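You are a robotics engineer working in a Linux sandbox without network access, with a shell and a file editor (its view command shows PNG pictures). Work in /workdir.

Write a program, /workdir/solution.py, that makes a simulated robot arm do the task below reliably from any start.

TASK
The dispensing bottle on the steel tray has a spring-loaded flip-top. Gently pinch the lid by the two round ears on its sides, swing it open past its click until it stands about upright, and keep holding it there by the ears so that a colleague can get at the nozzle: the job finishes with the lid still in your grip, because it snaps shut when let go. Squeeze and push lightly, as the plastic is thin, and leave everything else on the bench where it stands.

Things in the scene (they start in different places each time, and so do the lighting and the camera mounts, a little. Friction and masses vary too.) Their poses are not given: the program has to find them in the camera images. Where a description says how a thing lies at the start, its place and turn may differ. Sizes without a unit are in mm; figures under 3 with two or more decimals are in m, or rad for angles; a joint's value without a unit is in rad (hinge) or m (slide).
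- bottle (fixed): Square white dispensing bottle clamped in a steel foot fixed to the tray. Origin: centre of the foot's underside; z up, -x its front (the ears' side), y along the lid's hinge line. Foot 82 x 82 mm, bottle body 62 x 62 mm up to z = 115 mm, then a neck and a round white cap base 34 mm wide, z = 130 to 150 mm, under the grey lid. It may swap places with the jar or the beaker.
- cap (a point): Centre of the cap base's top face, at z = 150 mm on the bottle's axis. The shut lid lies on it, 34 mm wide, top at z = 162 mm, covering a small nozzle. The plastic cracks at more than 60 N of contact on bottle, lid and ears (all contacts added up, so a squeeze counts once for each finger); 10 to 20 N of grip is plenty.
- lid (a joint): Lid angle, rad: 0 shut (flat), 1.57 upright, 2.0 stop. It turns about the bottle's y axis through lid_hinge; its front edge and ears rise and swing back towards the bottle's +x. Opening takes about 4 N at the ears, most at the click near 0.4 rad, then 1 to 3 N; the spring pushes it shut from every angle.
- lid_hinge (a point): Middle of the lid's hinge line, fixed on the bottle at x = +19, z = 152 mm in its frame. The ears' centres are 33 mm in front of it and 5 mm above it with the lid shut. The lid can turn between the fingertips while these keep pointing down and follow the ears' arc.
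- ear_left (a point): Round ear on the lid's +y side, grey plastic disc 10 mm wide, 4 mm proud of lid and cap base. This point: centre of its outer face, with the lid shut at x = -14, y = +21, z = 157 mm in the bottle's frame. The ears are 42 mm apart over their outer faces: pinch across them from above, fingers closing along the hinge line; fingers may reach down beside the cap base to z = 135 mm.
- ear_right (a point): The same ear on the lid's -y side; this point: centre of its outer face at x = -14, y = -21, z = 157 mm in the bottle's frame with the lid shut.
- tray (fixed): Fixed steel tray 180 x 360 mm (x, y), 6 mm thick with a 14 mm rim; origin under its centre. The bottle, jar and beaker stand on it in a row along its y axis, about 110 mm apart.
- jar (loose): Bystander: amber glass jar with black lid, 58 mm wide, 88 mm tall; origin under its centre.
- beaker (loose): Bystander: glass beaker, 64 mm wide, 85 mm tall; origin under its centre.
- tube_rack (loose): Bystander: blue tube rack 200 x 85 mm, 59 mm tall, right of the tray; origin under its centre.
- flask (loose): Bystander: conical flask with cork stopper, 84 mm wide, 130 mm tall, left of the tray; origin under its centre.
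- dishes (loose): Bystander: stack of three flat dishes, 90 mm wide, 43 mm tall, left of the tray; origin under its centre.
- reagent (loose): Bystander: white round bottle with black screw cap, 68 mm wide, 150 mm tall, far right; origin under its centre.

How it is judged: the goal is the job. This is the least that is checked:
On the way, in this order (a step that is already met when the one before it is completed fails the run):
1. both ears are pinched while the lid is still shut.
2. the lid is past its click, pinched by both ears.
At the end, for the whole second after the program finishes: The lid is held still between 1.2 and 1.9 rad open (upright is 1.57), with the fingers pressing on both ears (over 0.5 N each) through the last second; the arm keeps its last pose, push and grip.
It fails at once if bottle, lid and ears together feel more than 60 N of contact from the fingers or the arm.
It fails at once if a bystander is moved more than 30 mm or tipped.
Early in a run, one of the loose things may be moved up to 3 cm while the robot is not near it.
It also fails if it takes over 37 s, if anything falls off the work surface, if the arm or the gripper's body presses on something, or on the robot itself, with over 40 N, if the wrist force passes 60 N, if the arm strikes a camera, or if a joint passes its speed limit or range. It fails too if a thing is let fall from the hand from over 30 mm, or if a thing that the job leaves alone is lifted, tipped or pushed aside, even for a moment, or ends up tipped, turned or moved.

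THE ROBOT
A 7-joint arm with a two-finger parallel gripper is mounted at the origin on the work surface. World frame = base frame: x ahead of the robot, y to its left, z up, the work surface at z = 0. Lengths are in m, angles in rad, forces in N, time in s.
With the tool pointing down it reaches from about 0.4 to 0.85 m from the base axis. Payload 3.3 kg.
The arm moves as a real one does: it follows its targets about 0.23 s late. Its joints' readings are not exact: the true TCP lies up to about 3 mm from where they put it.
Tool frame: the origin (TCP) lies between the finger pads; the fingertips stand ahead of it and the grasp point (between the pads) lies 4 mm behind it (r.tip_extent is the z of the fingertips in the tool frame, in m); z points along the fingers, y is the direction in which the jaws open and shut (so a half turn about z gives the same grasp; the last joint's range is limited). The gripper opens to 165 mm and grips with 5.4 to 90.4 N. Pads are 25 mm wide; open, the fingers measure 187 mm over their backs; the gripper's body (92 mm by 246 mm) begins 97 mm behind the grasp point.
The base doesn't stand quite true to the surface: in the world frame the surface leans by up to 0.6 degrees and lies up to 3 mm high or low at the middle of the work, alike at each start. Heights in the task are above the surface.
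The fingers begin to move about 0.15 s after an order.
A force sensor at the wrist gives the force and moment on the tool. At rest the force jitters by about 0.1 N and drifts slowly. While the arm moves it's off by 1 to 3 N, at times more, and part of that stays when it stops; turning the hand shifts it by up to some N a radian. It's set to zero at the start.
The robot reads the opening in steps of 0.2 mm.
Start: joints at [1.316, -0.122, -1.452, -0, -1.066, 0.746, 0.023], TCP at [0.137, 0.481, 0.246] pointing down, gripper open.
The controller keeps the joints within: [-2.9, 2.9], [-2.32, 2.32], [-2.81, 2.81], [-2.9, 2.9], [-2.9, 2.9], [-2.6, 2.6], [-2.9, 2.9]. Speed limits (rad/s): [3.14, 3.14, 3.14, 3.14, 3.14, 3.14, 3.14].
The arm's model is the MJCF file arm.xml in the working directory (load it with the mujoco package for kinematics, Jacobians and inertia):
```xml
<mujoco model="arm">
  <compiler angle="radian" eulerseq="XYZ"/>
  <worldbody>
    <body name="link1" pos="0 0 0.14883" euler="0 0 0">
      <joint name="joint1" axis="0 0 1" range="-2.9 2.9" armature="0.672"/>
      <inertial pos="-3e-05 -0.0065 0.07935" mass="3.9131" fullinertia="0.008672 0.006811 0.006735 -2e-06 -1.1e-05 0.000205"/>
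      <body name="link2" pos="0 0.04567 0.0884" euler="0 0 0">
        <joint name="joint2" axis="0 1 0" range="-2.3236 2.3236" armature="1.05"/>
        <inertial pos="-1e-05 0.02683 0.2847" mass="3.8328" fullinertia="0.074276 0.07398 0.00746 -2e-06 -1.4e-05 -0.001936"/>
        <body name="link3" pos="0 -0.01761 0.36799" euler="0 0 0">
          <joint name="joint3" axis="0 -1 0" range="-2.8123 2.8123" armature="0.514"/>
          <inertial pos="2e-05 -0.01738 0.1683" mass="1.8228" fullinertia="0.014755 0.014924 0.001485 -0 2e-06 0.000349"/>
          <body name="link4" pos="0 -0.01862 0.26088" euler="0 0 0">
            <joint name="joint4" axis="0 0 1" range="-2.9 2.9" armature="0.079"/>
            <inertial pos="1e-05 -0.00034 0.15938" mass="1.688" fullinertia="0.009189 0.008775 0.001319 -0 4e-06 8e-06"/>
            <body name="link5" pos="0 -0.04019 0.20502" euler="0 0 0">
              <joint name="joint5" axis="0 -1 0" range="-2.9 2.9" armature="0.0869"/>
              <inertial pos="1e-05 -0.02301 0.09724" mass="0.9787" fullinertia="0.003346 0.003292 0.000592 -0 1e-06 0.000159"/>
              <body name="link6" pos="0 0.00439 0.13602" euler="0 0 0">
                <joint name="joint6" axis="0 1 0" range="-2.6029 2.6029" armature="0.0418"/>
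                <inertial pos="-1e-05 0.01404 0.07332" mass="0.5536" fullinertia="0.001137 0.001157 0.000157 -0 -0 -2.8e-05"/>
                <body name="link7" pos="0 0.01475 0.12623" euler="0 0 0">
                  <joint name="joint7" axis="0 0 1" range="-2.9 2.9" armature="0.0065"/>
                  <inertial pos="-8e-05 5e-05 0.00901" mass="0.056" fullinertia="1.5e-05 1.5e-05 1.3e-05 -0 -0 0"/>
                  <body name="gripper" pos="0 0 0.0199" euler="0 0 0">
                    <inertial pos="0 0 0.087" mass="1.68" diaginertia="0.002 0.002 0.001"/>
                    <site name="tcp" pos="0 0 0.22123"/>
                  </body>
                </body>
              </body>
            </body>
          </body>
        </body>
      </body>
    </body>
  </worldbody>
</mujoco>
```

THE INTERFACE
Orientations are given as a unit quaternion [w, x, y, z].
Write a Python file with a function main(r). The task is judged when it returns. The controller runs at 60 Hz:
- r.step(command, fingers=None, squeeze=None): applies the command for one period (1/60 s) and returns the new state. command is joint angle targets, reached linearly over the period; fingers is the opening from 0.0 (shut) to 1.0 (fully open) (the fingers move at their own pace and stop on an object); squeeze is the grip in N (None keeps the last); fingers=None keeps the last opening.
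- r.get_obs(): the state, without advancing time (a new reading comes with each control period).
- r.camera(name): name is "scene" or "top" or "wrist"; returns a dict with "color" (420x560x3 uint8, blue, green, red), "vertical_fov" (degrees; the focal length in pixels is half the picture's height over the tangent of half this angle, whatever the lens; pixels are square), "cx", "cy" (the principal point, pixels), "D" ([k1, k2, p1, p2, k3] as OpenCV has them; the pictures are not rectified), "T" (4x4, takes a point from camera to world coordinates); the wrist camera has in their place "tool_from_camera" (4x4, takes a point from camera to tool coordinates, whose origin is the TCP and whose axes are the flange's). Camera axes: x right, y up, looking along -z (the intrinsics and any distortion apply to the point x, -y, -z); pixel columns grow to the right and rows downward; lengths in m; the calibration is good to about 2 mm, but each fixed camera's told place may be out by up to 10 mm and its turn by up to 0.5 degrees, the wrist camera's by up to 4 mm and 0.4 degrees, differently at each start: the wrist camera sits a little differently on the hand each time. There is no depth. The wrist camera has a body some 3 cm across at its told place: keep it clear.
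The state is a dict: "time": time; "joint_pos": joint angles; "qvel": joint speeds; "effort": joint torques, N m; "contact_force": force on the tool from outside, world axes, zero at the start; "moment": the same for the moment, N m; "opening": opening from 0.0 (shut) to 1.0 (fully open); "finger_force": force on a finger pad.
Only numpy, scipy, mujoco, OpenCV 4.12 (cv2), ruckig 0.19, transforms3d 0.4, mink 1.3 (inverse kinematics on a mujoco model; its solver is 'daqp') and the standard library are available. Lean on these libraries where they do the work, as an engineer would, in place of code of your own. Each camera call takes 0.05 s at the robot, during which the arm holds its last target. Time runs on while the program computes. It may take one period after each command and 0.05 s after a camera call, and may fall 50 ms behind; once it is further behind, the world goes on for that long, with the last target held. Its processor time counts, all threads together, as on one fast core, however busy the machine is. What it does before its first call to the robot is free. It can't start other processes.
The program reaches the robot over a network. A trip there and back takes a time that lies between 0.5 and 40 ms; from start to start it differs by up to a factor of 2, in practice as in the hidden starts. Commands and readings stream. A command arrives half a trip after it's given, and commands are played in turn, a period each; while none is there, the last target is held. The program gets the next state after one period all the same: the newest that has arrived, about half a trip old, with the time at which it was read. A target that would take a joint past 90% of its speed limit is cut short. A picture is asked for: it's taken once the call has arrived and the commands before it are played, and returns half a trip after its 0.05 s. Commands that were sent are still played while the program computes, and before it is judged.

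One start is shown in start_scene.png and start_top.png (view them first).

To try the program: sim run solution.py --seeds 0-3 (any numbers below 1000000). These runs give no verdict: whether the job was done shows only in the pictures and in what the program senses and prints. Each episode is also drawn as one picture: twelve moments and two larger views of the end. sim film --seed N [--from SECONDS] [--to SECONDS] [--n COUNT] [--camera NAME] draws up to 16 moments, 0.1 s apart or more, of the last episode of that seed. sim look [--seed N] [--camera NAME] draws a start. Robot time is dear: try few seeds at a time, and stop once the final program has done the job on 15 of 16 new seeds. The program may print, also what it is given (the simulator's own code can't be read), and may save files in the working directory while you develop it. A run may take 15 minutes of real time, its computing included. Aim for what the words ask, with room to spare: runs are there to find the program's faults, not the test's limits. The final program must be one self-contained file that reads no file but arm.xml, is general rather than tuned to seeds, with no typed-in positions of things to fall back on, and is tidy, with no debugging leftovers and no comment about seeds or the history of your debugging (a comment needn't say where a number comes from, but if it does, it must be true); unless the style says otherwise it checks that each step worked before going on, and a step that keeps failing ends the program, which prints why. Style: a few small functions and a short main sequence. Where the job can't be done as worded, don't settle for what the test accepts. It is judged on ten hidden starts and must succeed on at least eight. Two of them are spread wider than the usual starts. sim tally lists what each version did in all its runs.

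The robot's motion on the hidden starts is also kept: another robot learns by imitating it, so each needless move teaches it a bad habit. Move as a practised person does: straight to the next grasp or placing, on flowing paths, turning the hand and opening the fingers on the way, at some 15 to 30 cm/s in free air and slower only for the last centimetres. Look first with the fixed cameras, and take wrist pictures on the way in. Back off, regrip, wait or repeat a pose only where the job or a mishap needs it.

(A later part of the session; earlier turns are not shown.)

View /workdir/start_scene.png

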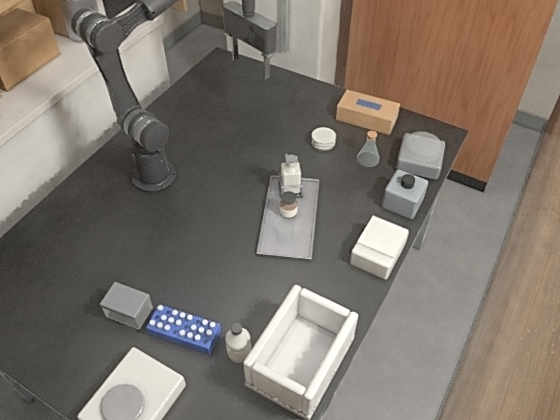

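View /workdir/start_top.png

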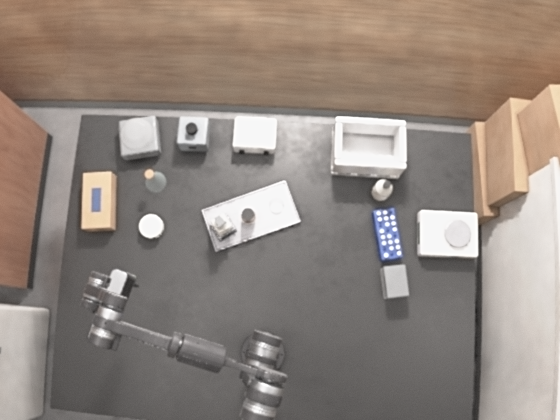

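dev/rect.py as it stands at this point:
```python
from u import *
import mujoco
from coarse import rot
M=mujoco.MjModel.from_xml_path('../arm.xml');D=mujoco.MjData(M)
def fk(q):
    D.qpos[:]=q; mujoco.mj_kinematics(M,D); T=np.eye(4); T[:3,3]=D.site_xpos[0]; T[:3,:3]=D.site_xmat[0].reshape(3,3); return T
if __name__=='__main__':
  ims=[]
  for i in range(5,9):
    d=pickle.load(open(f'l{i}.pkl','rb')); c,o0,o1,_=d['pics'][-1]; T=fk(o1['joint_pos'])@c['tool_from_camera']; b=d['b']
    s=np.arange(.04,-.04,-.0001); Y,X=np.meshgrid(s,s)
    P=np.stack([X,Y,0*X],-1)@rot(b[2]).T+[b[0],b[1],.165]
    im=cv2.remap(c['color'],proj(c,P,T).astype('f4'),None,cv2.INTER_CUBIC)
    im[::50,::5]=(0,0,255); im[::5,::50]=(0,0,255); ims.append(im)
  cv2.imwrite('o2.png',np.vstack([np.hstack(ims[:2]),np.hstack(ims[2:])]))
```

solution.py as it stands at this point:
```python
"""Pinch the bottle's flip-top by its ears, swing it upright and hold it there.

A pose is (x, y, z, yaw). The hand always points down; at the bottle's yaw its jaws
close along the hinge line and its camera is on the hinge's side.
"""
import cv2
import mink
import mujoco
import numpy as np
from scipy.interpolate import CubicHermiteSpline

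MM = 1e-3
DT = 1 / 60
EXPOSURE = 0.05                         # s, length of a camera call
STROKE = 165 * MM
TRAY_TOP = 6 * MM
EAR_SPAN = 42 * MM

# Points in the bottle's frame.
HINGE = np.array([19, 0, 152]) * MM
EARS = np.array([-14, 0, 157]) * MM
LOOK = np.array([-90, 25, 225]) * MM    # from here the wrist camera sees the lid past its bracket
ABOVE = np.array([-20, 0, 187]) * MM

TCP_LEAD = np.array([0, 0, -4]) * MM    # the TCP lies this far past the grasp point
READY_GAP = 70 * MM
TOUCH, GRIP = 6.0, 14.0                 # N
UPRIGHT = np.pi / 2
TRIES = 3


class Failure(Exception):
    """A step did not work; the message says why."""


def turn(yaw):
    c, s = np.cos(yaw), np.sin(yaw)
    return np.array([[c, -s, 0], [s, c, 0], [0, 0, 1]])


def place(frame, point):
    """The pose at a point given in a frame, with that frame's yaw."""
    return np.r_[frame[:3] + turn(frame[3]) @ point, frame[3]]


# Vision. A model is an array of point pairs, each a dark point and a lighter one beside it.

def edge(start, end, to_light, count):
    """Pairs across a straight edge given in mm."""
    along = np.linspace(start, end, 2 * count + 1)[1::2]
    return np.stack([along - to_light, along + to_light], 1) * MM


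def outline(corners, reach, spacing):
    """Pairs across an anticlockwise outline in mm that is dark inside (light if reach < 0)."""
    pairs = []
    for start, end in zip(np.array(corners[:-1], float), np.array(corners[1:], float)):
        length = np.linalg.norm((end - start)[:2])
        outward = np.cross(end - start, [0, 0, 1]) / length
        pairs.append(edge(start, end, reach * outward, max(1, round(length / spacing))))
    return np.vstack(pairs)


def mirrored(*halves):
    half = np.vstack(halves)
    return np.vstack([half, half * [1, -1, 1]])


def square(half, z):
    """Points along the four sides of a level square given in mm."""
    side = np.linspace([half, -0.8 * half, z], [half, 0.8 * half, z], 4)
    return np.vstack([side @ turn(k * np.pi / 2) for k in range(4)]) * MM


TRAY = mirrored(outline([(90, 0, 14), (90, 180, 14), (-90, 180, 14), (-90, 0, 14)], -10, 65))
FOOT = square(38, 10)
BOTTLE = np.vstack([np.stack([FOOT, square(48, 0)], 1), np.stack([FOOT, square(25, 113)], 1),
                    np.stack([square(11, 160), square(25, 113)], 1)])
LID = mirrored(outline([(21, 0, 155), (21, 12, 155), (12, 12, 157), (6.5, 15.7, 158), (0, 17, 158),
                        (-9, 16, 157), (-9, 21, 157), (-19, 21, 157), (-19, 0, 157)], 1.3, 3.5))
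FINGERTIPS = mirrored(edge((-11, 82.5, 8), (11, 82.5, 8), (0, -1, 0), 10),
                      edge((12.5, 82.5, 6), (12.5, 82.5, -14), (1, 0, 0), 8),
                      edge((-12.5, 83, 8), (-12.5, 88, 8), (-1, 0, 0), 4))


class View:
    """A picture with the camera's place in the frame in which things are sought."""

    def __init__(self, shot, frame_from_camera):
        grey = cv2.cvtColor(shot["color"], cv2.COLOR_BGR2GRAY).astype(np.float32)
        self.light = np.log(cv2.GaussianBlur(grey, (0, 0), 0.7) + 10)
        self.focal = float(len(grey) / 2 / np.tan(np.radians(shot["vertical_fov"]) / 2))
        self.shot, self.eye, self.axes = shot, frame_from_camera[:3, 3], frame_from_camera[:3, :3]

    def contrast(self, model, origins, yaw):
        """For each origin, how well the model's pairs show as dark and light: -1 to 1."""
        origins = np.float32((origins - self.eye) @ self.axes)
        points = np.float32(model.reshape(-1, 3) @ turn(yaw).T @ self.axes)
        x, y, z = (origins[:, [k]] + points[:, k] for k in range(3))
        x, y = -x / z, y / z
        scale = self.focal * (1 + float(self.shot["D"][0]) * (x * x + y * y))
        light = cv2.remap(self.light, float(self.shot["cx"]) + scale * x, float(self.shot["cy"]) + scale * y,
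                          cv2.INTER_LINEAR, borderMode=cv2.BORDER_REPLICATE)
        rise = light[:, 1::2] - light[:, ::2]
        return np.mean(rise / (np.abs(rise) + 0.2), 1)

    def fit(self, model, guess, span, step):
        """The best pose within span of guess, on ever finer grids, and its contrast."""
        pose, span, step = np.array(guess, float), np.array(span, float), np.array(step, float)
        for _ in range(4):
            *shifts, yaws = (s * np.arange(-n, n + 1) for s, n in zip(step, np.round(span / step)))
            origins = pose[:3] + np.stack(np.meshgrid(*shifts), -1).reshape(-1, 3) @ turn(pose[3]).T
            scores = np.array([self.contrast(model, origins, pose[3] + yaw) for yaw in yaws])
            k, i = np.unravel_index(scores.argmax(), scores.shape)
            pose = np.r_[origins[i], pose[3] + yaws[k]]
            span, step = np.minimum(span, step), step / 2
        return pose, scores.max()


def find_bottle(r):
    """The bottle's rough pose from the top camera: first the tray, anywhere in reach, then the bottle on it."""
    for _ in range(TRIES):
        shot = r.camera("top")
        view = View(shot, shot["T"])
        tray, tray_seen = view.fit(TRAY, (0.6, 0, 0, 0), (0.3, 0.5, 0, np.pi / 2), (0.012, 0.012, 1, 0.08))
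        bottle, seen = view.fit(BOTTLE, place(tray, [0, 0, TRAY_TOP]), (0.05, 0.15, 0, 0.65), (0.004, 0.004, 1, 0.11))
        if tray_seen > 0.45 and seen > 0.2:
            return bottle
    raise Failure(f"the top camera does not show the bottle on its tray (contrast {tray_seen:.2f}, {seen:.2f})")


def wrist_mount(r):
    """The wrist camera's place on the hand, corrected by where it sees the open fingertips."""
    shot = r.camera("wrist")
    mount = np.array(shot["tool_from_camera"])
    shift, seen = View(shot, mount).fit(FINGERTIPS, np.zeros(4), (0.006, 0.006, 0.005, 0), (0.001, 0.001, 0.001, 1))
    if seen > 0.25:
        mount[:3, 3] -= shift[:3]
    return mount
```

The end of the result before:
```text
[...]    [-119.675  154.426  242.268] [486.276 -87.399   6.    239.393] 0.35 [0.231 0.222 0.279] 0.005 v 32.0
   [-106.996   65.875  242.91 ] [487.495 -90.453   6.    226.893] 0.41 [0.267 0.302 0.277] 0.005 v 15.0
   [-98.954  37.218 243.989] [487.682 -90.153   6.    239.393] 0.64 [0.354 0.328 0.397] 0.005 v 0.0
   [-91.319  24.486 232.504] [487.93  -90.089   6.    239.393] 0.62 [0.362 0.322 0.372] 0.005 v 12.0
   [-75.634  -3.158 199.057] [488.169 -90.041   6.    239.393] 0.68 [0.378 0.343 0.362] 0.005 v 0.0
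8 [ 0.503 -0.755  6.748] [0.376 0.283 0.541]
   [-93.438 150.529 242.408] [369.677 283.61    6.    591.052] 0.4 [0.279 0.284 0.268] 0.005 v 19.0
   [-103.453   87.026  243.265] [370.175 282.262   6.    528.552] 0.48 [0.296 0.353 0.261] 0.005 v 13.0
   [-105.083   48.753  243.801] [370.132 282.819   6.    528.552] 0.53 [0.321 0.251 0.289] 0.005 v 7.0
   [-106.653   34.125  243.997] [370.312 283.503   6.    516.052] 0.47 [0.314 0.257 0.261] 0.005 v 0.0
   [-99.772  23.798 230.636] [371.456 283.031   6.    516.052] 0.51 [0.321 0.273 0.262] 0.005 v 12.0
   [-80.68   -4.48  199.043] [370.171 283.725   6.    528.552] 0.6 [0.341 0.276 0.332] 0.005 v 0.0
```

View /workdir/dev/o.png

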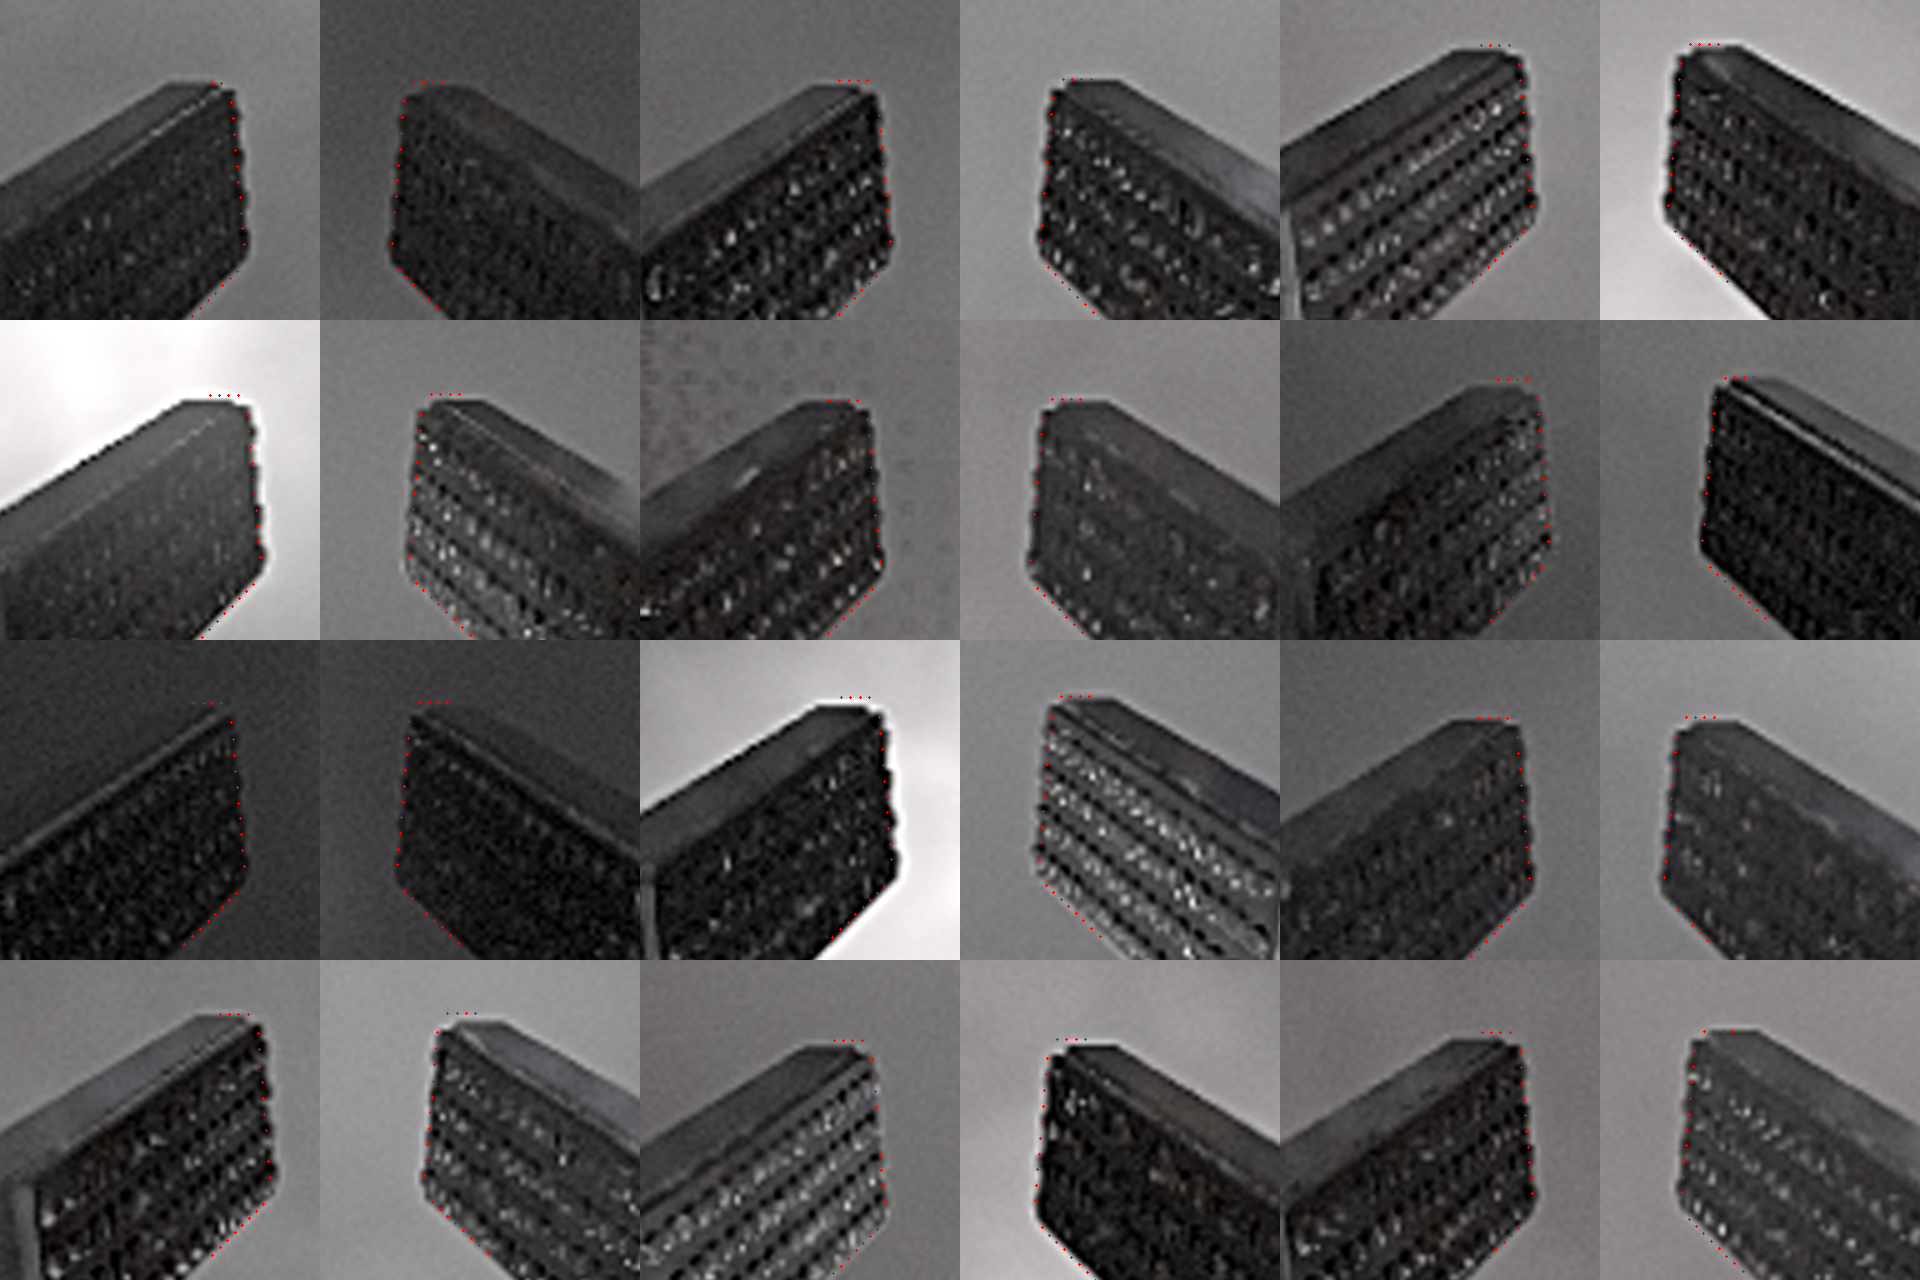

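```bash
cd /workdir; python - <<'E'
s=open('solution.py').read()
a=s.index('FINGERTIPS = '); b=s.index('class View')
s=s[:a]+'''FINGERTIPS = mirrored(edge((-11, 85, 8), (11, 85, 8), (0, -1, 0), 10),        # open, in the tool frame
                      edge((12, 85, 6), (12, 85, -14), (1, 0, 0), 8),
                      edge((-12, 87, 8), (-12, 92, 8), (-1, 0, 0), 4))


'''+s[b:]
s+='''

def find_lid(arm, mount, guess):
    """The bottle's exact pose from a wrist picture, or None if the lid is not seen near the guess."""
    shot, hand = arm.picture()
    bottle, seen = View(shot, hand @ mount).fit(LID, guess, (0.034, 0.034, 0, 0.24), (0.002, 0.002, 1, 0.06))
    return bottle if seen > 0.33 else None


# Motion.

class Arm:
    """Streams TCP poses to the robot; pose and velocity are the ones last commanded."""

    def __init__(self, r, model):
        self.r, self.state = r, r.get_obs()
        self.joints = mink.Configuration(model, self.state["joint_pos"])
        self.task = mink.FrameTask("tcp", "site", position_cost=1.0, orientation_cost=1.0)
        hand = self.hand_at(self.state["joint_pos"])
        self.pose = np.r_[hand[:3, 3], np.arctan2(hand[0, 1], -hand[0, 0]) * -1]
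        self.velocity = np.zeros(4)

    def hand_at(self, joints):
        return mink.Configuration(self.joints.model, joints).get_transform_frame_to_world("tcp", "site").as_matrix()

    def step(self, pose, gap=None, squeeze=None):
        down = mink.SO3.from_matrix(turn(pose[3]) @ np.diag([-1.0, 1.0, -1.0]))
        self.task.set_target(mink.SE3.from_rotation_and_translation(down, pose[:3]))
        for _ in range(2):
            self.joints.integrate_inplace(mink.solve_ik(self.joints, [self.task], 1.0, "daqp", 1e-5), 1.0)
        self.pose, self.velocity = pose, (pose - self.pose) / DT
        self.state = self.r.step(self.joints.q, None if gap is None else gap / STROKE, squeeze)

    def glide(self, *knots, gap=None):
        """A flowing move through knots of (seconds from now, pose, velocity in the pose's own frame)."""
        times, poses, velocities = zip((0, self.pose, self.velocity),
                                       *((t, pose, np.r_[turn(pose[3]) @ v, 0]) for t, pose, v in knots))
        path = CubicHermiteSpline(times, poses, velocities)
        for pose in path(np.linspace(0, times[-1], round(times[-1] / DT) + 1)[1:]):
            self.step(pose, gap)

    def hold(self, seconds):
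        """Stay put; returns the mean force over the last 0.1 s."""
        forces = []
        for _ in range(round(seconds / DT)):
            self.step(self.pose)
            forces.append(self.state["contact_force"])
        return np.mean(forces[-6:], 0)

    def picture(self):
        """A wrist picture and where the hand was when it was taken."""
        before, shot, after = self.r.get_obs(), self.r.camera("wrist"), self.r.get_obs()
        back = EXPOSURE / max(after["time"] - before["time"], EXPOSURE)
        return shot, self.hand_at(back * before["joint_pos"] + (1 - back) * after["joint_pos"])

    def has_ears(self):
        return abs(self.state["opening"] * STROKE - EAR_SPAN) < 3 * MM and self.state["finger_force"] > TOUCH / 2


def give_way(arm, rest_force, yaw):
    """One period's shift along the hinge line that eases a one-sided push on the ears."""
    across = turn(yaw)[:, 1]
    push = (arm.state["contact_force"] - rest_force) @ across
    return np.r_[across, 0] * DT * np.clip(0.8 * MM * (push - np.clip(push, -0.7, 0.7)), -0.01, 0.01)


def approach(arm, mount, bottle):
    """Fly in from the front, look at the lid on the way and end astride its ears."""
    look = place(bottle, LOOK)
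    seconds = max(1.0, np.linalg.norm((look - arm.pose)[:3]) / 0.21, abs(look[3] - arm.pose[3]) / 0.8)
    arm.glide((seconds, look, (0.11, -0.05, -0.02)), gap=READY_GAP)
    bottle = find_lid(arm, mount, bottle)
    arm.glide((0.75, place(bottle, ABOVE), (0.03, 0, -0.06)), (1.5, place(bottle, EARS + TCP_LEAD), (0, 0, 0)))
    return bottle


def pinch(arm, rest_force):
    """Close lightly until both fingers touch and the hand is centred, then firm up the grip."""
    for squeeze in (TOUCH, GRIP):
        held = 0
        for _ in range(round(2.5 / DT)):
            arm.step(arm.pose + give_way(arm, rest_force, arm.pose[3]), 0.0, squeeze)
            held = held + DT if arm.has_ears() and arm.state["finger_force"] > 0.7 * squeeze else 0
            if held > 0.2:
                break
        else:
            raise Failure(f"the fingers closed to {arm.state['opening'] * STROKE / MM:.0f} mm, not on the ears")


def swing(arm, rest_force):
    """Carry the ears along their arc about the hinge until the lid is upright."""
    x, _, z = EARS - HINGE
    hinge = place(arm.pose, HINGE - EARS)
    for s in np.linspace(0, 1, round(2.2 / DT)):
        angle = UPRIGHT * s * s * (3 - 2 * s)
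        hinge += give_way(arm, rest_force, hinge[3])
        arm.step(place(hinge, [x * np.cos(angle) + z * np.sin(angle), 0, z * np.cos(angle) - x * np.sin(angle)]))
    arm.hold(0.5)


def main(r):
    arm = Arm(r, mujoco.MjModel.from_xml_path("arm.xml"))
    mount = wrist_mount(r)
    bottle = approach(arm, mount, find_bottle(r))
    rest_force = arm.hold(0.4)
    pinch(arm, rest_force)
    swing(arm, rest_force)
'''
open('solution.py','w').write(s)
E
cat > dev/mk.sh <<'E'
# wraps solution.py with a recorder
cd /workdir; (cat solution.py; cat <<'F'

import pickle
_main=main
class Rec:
    def __init__(s,r): s.r=r; s.log=[]; s.pics=[]; s.tip_extent=r.tip_extent
    def step(s,q,f=None,sq=None):
        o=s.r.step(q,f,sq); s.log.append((np.array(q),f,sq,o)); return o
    def get_obs(s): return s.r.get_obs()
    def camera(s,n):
        o=s.r.get_obs(); c=s.r.camera(n); s.pics.append((n,c,o,s.r.get_obs())); return c
_fit=View.fit; FITS=[]
def fit(s,m,*a):
    p,c=_fit(s,m,*a); FITS.append((len(m),p,c)); return p,c
View.fit=fit
def main(r):
    rec=Rec(r)
    try: _main(rec)
    finally:
        for n in('scene','wrist'): rec.camera(n)
        key=int(abs([p for p in rec.pics if p[0]=='top'][0][1]['T'][0,3])*1e6)
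        print('key',key,'; '.join('%s %.2f'%(np.round(p*1e3,1).tolist(),c) for n,p,c in FITS))
        pickle.dump(dict(log=rec.log,pics=rec.pics,fits=FITS),open('dev/r_%d.pkl'%key,'wb'))
F
) > dev/rec.py
E
cat > dev/an.py <<'E'
import sys,pickle,numpy as np
from rect import fk,rot
np.set_printoptions(precision=1,suppress=True,linewidth=170,floatmode='fixed')
d=pickle.load(open(f'r_{sys.argv[1]}.pkl','rb')); b=d['fits'][-1][1]; R=rot(b[3]); pp=None
for q,f,sq,o in d['log'][::int(sys.argv[2])]:
    p=R.T@(fk(o['joint_pos'])[:3,3]-b[:3])*1e3
    print('%.2f'%o['time'],R.T@(fk(q)[:3,3]-b[:3])*1e3,p,'F',R.T@o['contact_force'],'gap %.1f ff %.1f'%(o['opening']*165,o['finger_force']),sq, '' if pp is None else 'v %.0f'%(np.linalg.norm(p-pp[0])/(o['time']-pp[1]))); pp=p,o['time']
E
(cd dev; python t1.py | tail -29); sh dev/mk.sh; sim run dev/rec.py --seeds 0; cd dev; python an.py 137107 6
```

```text
[0.566 0.084 1.584 0.721] [2.013 1.903 1.6   0.078]
5 [ 1.75   0.875 -2.5  ] [ 0.498  0.23  -0.314]
   [-197.531  135.662  241.804] [ 459.752  212.417    6.    -176.659] 0.25 [0.272 0.232 0.253] 0.005 v 24.0
   [-178.556   45.029  242.425] [ 499.851  227.046    6.    -389.159] 0.28 [0.222 0.22  0.256] 0.005 v 17.0
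   [-129.452   42.148  243.463] [ 499.362  225.361    6.    -351.659] 0.55 [0.311 0.331 0.362] 0.005 v 8.0
   [-113.246   40.74   244.001] [ 499.129  226.239    6.    -339.159] 0.64 [0.411 0.303 0.408] 0.006 v 0.0
   [-104.926   28.329  230.925] [ 498.889  226.349    6.    -351.659] 0.66 [0.446 0.304 0.306] 0.006 v 12.0
   [-86.779  -0.596 199.038] [ 498.798  227.667    6.    -351.659] 0.72 [0.481 0.319 0.407] 0.005 v 0.0
6 [-0.874  1.128  3.001] [0.531 0.016 0.07 ]
   [-237.72   213.109  242.806] [555.614  43.126   6.     82.313] 0.1 [0.159 0.112 0.154] 0.005 v 38.0
   [-166.204  116.421  242.167] [530.779  22.329   6.     32.313] 0.43 [0.286 0.315 0.371] 0.005 v 26.0
   [-125.716   54.426  242.885] [530.539  21.825   6.     57.313] 0.5 [0.307 0.308 0.27 ] 0.005 v 13.0
   [-111.151   32.031  243.985] [530.789  21.836   6.     44.813] 0.5 [0.307 0.282 0.295] 0.005 v 0.0
   [-103.021   19.813  232.204] [530.789  21.836   6.     44.813] 0.49 [0.277 0.292 0.28 ] 0.005 v 12.0
   [-84.646  -9.218 199.046] [530.474  22.572   6.     32.313] 0.51 [0.289 0.305 0.331] 0.005 v 0.0
7 [-1.372 -0.879 -0.127] [ 0.499 -0.092  0.227]
   [-65.347 335.021 243.202] [523.757 -78.057   6.    589.393] 0.12 [0.181 0.181 0.151] 0.006 v 45.0
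   [-123.128  158.22   242.268] [490.53  -90.265   6.    239.393] 0.38 [0.275 0.222 0.284] 0.004 v 32.0
   [-109.996   66.875  242.91 ] [490.643 -90.753   6.    226.893] 0.42 [0.291 0.288 0.295] 0.005 v 15.0
   [-101.445   37.999  243.989] [490.287 -90.322   6.    239.393] 0.62 [0.35  0.326 0.368] 0.005 v 0.0
   [-93.807  25.023 232.504] [490.474 -90.022   6.    239.393] 0.62 [0.344 0.329 0.345] 0.005 v 12.0
   [-77.628  -3.133 199.057] [490.112 -89.592   6.    239.393] 0.66 [0.379 0.309 0.38 ] 0.005 v 0.0
8 [-1.122 -0.63   0.498] [0.376 0.283 0.541]
   [-97.453 152.869 242.408] [373.393 281.834   6.    578.552] 0.39 [0.338 0.322 0.275] 0.005 v 19.0
   [-107.063   87.163  243.265] [373.085 282.26    6.    516.052] 0.4 [0.238 0.328 0.329] 0.005 v 13.0
   [-107.592   49.471  243.801] [372.661 283.464   6.    528.552] 0.47 [0.323 0.249 0.289] 0.006 v 7.0
   [-108.474   35.921  243.997] [372.495 284.238   6.    528.552] 0.41 [0.301 0.243 0.271] 0.005 v 0.0
   [-101.152   26.535  230.636] [373.304 283.85    6.    541.052] 0.44 [0.308 0.262 0.261] 0.005 v 12.0
   [-82.674  -4.999 199.043] [371.631 285.178   6.    528.552] 0.58 [0.328 0.253 0.266] 0.005 v 0.0
seed 0: ran (9.64 s, 0.07 s of it while the program computed)
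  peaks (forces smoothed over 0.04 s; joint_speed as a share of its limit): {'wrist_N': 7.19, 'joint_speed': 0.2}
  printed:
    key 137107 [2.9, -0.6, 0.9, 0.0] 0.60; [550.3, -28.2, 0.0, -410.0] 0.78; [599.1, 78.9, 6.0, -258.8] 0.43; [594.8, 77.2, 6.0, -266.3] 0.65
seed 0 drawn, picture: /workdir/pics/film_19_0.png
1 run
0.23 [-546.8  269.2  239.2] [-546.8  269.2  239.2] F [-0.0 -0.0 -0.1] gap 165.0 ff 0.0 None 
0.33 [-544.5  267.9  239.2] [-546.8  269.2  239.2] F [-0.1  0.1 -0.1] gap 165.0 ff 0.0 None v 0
0.43 [-538.9  264.9  239.3] [-546.7  269.3  239.2] F [-0.2 -0.2  0.0] gap 162.0 ff 0.0 None v 2
0.53 [-530.2  260.2  239.3] [-545.8  269.3  240.0] F [-0.3  0.7 -0.3] gap 140.6 ff 0.0 None v 11
0.63 [-518.7  253.9  239.3] [-541.4  266.7  240.1] F [-1.2  0.8 -0.3] gap 114.7 ff 0.0 None v 52
0.73 [-504.7  246.3  239.3] [-533.5  262.3  239.9] F [-0.8 -0.2 -0.1] gap 88.4 ff 0.0 None v 90
0.83 [-488.5  237.5  239.3] [-523.0  256.6  239.7] F [-0.7 -0.4  0.1] gap 72.4 ff 0.0 None v 120
0.93 [-470.2  227.6  239.3] [-510.0  249.6  239.6] F [ 0.4 -0.0 -1.1] gap 70.4 ff 0.0 None v 148
1.03 [-450.1  216.7  239.2] [-494.7  241.5  239.6] F [1.0 0.9 0.7] gap 70.1 ff 0.0 None v 173
1.13 [-428.5  205.1  239.1] [-477.5  232.4  239.7] F [ 1.8  0.9 -0.3] gap 70.1 ff 0.0 None v 195
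1.23 [-405.6  192.8  238.9] [-458.4  222.2  239.6] F [ 2.0  0.4 -0.2] gap 70.1 ff 0.0 None v 216
1.33 [-381.7  179.9  238.7] [-437.7  211.2  239.6] F [ 1.5 -0.2 -0.4] gap 70.1 ff 0.0 None v 235
1.43 [-357.1  166.7  238.4] [-415.6  199.5  239.4] F [ 3.9 -1.2 -0.5] gap 70.1 ff 0.0 None v 250
1.53 [-331.9  153.3  238.0] [-392.4  187.2  239.3] F [ 3.1 -0.2 -0.6] gap 70.1 ff 0.0 None v 263
1.63 [-306.5  139.8  237.5] [-368.3  174.4  239.0] F [ 4.7 -1.1  1.1] gap 70.1 ff 0.0 None v 272
1.73 [-281.1  126.3  237.0] [-343.6  161.2  238.6] F [ 5.8 -0.5 -0.0] gap 70.1 ff 0.0 None v 280
1.83 [-256.0  113.0  236.3] [-319.0  147.2  238.4] F [ 5.7 -1.7  0.6] gap 70.1 ff 0.0 None v 284
1.93 [-231.4  100.1  235.5] [-295.0  132.2  236.6] F [ 7.1 -2.3  0.1] gap 70.1 ff 0.0 None v 283
2.03 [-207.5   87.6  234.6] [-270.6  118.4  235.8] F [ 7.3 -2.6  0.1] gap 70.1 ff 0.0 None v 280
2.13 [-184.6   75.7  233.6] [-245.9  105.8  235.1] F [ 6.3 -3.7  0.6] gap 70.1 ff 0.0 None v 278
2.23 [-163.0   64.6  232.5] [-221.2   93.9  234.3] F [ 7.3 -3.3  0.5] gap 70.1 ff 0.0 None v 274
2.33 [-142.9   54.5  231.2] [-198.0   81.5  233.4] F [ 7.3 -3.3  0.1] gap 70.1 ff 0.0 None v 264
2.43 [-124.6   45.3  229.7] [-175.5   69.4  232.3] F [ 7.9 -4.7 -1.0] gap 70.1 ff 0.0 None v 255
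2.53 [-108.4   37.3  228.1] [-154.7   58.2  231.1] F [ 5.9 -6.3  0.2] gap 70.1 ff 0.0 None v 237
2.63 [-94.4  30.7 226.3] [-135.8   48.4  229.8] F [ 7.9 -6.2 -0.1] gap 70.1 ff 0.0 None v 213
2.82 [-82.7  25.4 224.3] [-106.2   33.7  226.9] F [ 8.6 -6.5 -0.2] gap 70.1 ff 0.0 None v 181
2.92 [-71.4  20.3 221.2] [-95.4  29.2 225.8] F [ 8.4 -6.2 -0.3] gap 70.1 ff 0.0 None v 117
3.02 [-60.2  15.3 217.1] [-86.6  25.8 224.5] F [ 7.5 -7.6  0.8] gap 70.1 ff 0.0 None v 95
3.12 [-49.7  10.6 212.1] [-77.8  23.0 222.2] F [ 7.7 -6.0 -0.2] gap 70.1 ff 0.0 None v 95
3.22 [-40.0   6.5 206.4] [-67.4  18.5 218.5] F [ 7.5 -6.9  0.5] gap 70.1 ff 0.0 None v 120
3.32 [-31.7   3.2 200.4] [-56.4  13.8 214.0] F [ 8.5 -7.3 -0.0] gap 70.1 ff 0.0 None v 128
3.42 [-25.1   1.0 194.2] [-45.6   9.6 208.7] F [ 7.1 -6.9  0.4] gap 70.1 ff 0.0 None v 127
3.52 [-20.5   0.0 188.0] [-36.2   5.8 203.0] F [ 8.1 -6.0 -0.5] gap 70.1 ff 0.0 None v 116
3.62 [-17.8  -0.0 181.9] [-28.9   2.1 197.0] F [ 7.7 -6.7 -0.7] gap 70.1 ff 0.0 None v 102
3.72 [-16.0  -0.0 175.6] [-23.1  -0.3 191.3] F [ 7.6 -6.8 -0.4] gap 70.1 ff 0.0 None v 85
3.82 [-14.8  -0.0 169.5] [-18.4   0.0 186.7] F [ 8.7 -6.3  0.5] gap 70.1 ff 0.0 None v 65
3.92 [-14.2  -0.0 163.9] [-16.0   0.2 180.7] F [ 8.0 -6.3 -0.4] gap 70.1 ff 0.0 None v 65
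4.02 [-13.9  -0.0 159.2] [-15.1   0.4 174.0] F [ 7.4 -6.0  0.2] gap 70.1 ff 0.0 None v 68
4.12 [-13.9  -0.0 155.6] [-14.8   1.0 167.8] F [ 8.3 -6.9 -0.0] gap 70.1 ff 0.0 None v 62
4.22 [-14.0  -0.0 153.4] [-15.0   2.0 162.5] F [ 7.5 -5.3  0.2] gap 70.1 ff 0.0 None v 54
4.32 [-14.0  -0.0 153.0] [-14.7   1.5 158.3] F [ 7.7 -6.3 -0.3] gap 70.1 ff 0.0 None v 42
4.42 [-14.0  -0.0 153.0] [-14.5   1.0 155.6] F [ 7.4 -6.3 -0.3] gap 70.1 ff 0.0 None v 28
4.52 [-14.0  -0.0 153.0] [-14.3   0.6 154.2] F [ 7.8 -6.4 -0.2] gap 70.1 ff 0.0 None v 14
4.62 [-14.0  -0.0 153.0] [-14.1   0.3 153.6] F [ 7.7 -6.6 -0.1] gap 70.1 ff 0.0 None v 6
4.72 [-14.0  -0.0 153.0] [-14.0   0.2 153.3] F [ 7.6 -6.4  0.1] gap 70.1 ff 0.0 6.0 v 3
4.82 [-14.0  -0.0 153.0] [-14.0   0.1 153.2] F [ 7.7 -6.4 -0.0] gap 70.1 ff 0.0 6.0 v 2
4.92 [-14.0  -0.0 153.0] [-14.0   0.1 153.1] F [ 7.7 -6.3  0.1] gap 64.2 ff 0.0 6.0 v 1
5.02 [-14.0  -0.0 153.0] [-14.2   0.7 153.1] F [ 2.2  1.8 -0.5] gap 42.1 ff 5.3 6.0 v 6
5.12 [-14.0   0.3 153.0] [-14.0   1.1 153.0] F [ 6.0 -3.3  0.6] gap 41.8 ff 6.0 6.0 v 4
5.22 [-14.0   0.4 153.0] [-14.0   1.2 153.0] F [ 6.7 -3.4  0.7] gap 41.8 ff 6.0 6.0 v 0
5.32 [-14.0   0.6 153.0] [-14.0   1.2 153.0] F [ 6.4 -3.1  1.0] gap 41.8 ff 14.0 14.0 v 0
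5.42 [-14.0   0.9 153.0] [-14.0   1.2 153.0] F [ 5.9 -2.3  1.8] gap 41.8 ff 14.0 14.0 v 0
5.52 [-14.0   1.2 153.0] [-14.0   1.1 153.0] F [ 5.7 -2.3  3.0] gap 41.8 ff 14.0 None v 0
5.62 [-13.9   1.4 153.6] [-14.0   1.1 152.9] F [ 5.7 -2.2  4.2] gap 41.8 ff 14.0 None v 0
5.72 [-13.7   1.7 154.6] [-14.0   1.2 152.9] F [ 5.9 -2.3  5.4] gap 41.8 ff 14.0 None v 0
5.82 [-13.3   2.0 156.2] [-14.0   1.2 153.0] F [ 6.5 -2.5  4.0] gap 41.8 ff 14.0 None v 0
5.92 [-12.8   2.2 158.2] [-14.0   1.2 153.1] F [ 7.1 -2.8 -0.4] gap 41.8 ff 14.0 None v 1
6.02 [-11.9   2.5 160.6] [-14.0   1.2 153.5] F [ 7.0 -3.1 -3.9] gap 41.8 ff 14.0 None v 4
6.12 [-10.8   2.7 163.1] [-13.8   1.2 154.9] F [ 7.1 -3.5 -6.1] gap 41.8 ff 14.0 None v 14
6.22 [ -9.2   2.8 165.8] [-13.2   1.2 157.5] F [ 7.1 -5.3 -6.1] gap 41.8 ff 14.0 None v 26
6.32 [ -7.3   2.8 168.5] [-12.3   1.2 160.5] F [ 7.2 -6.2 -6.5] gap 41.8 ff 14.0 None v 32
6.42 [ -5.1   2.8 171.1] [-11.2   1.2 163.5] F [ 7.5 -6.9 -7.8] gap 41.8 ff 14.0 None v 32
6.52 [ -2.4   2.8 173.6] [ -9.8   1.2 166.4] F [ 5.6 -7.6 -7.2] gap 41.8 ff 14.0 None v 31
6.62 [  0.4   2.8 175.7] [ -8.1   1.2 169.1] F [ 4.2 -7.4 -6.1] gap 41.8 ff 14.0 None v 33
6.72 [  3.5   2.7 177.6] [ -6.1   1.2 171.8] F [ 3.3 -8.4 -4.9] gap 41.8 ff 14.0 None v 33
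6.82 [  6.7   2.6 179.0] [ -3.8   1.2 174.2] F [ 2.5 -8.3 -4.4] gap 41.8 ff 14.0 None v 33
6.92 [  9.8   2.6 180.1] [ -1.5   1.1 176.3] F [ 1.3 -7.9 -2.8] gap 41.8 ff 14.0 None v 31
7.02 [ 12.9   2.5 180.8] [  1.3   1.1 178.3] F [ 1.0 -8.0 -1.3] gap 41.8 ff 14.0 None v 34
7.12 [ 15.7   2.4 181.2] [  4.4   1.1 180.0] F [ 0.6 -7.9  0.7] gap 41.8 ff 14.0 None v 36
7.22 [ 18.3   2.4 181.4] [  7.7   1.1 181.5] F [ 0.9 -8.3  1.7] gap 41.8 ff 14.0 None v 37
7.32 [ 20.4   2.3 181.3] [ 11.2   1.1 182.7] F [ 1.9 -8.9  2.8] gap 41.8 ff 14.0 None v 36
7.42 [ 22.1   2.1 181.2] [ 14.4   1.2 183.4] F [ 2.0 -9.1  3.4] gap 41.8 ff 14.0 None v 34
7.52 [ 23.3   2.0 181.1] [ 17.5   1.1 183.9] F [ 3.2 -8.6  3.4] gap 41.8 ff 14.0 None v 31
7.62 [ 23.9   1.9 181.0] [ 20.0   1.2 184.0] F [ 3.3 -8.8  4.5] gap 41.8 ff 14.0 None v 25
7.72 [ 24.0   1.8 181.0] [ 22.7   1.1 184.0] F [ 4.1 -7.8  5.4] gap 41.8 ff 14.0 None v 27
7.82 [ 24.0   1.8 181.0] [ 24.0   1.1 183.9] F [ 4.2 -7.9  5.5] gap 41.8 ff 14.0 None v 13
7.92 [ 24.0   1.8 181.0] [ 24.5   1.1 183.8] F [ 4.1 -7.8  5.6] gap 41.8 ff 14.0 None v 5
8.02 [ 24.0   1.8 181.0] [ 24.7   1.1 183.8] F [ 4.2 -8.2  5.5] gap 41.8 ff 14.0 None v 2
8.12 [ 24.0   1.8 181.0] [ 24.7   1.1 183.8] F [ 4.1 -8.1  5.5] gap 41.8 ff 14.0 None v 0
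```

View /workdir/pics/film_19_0.png

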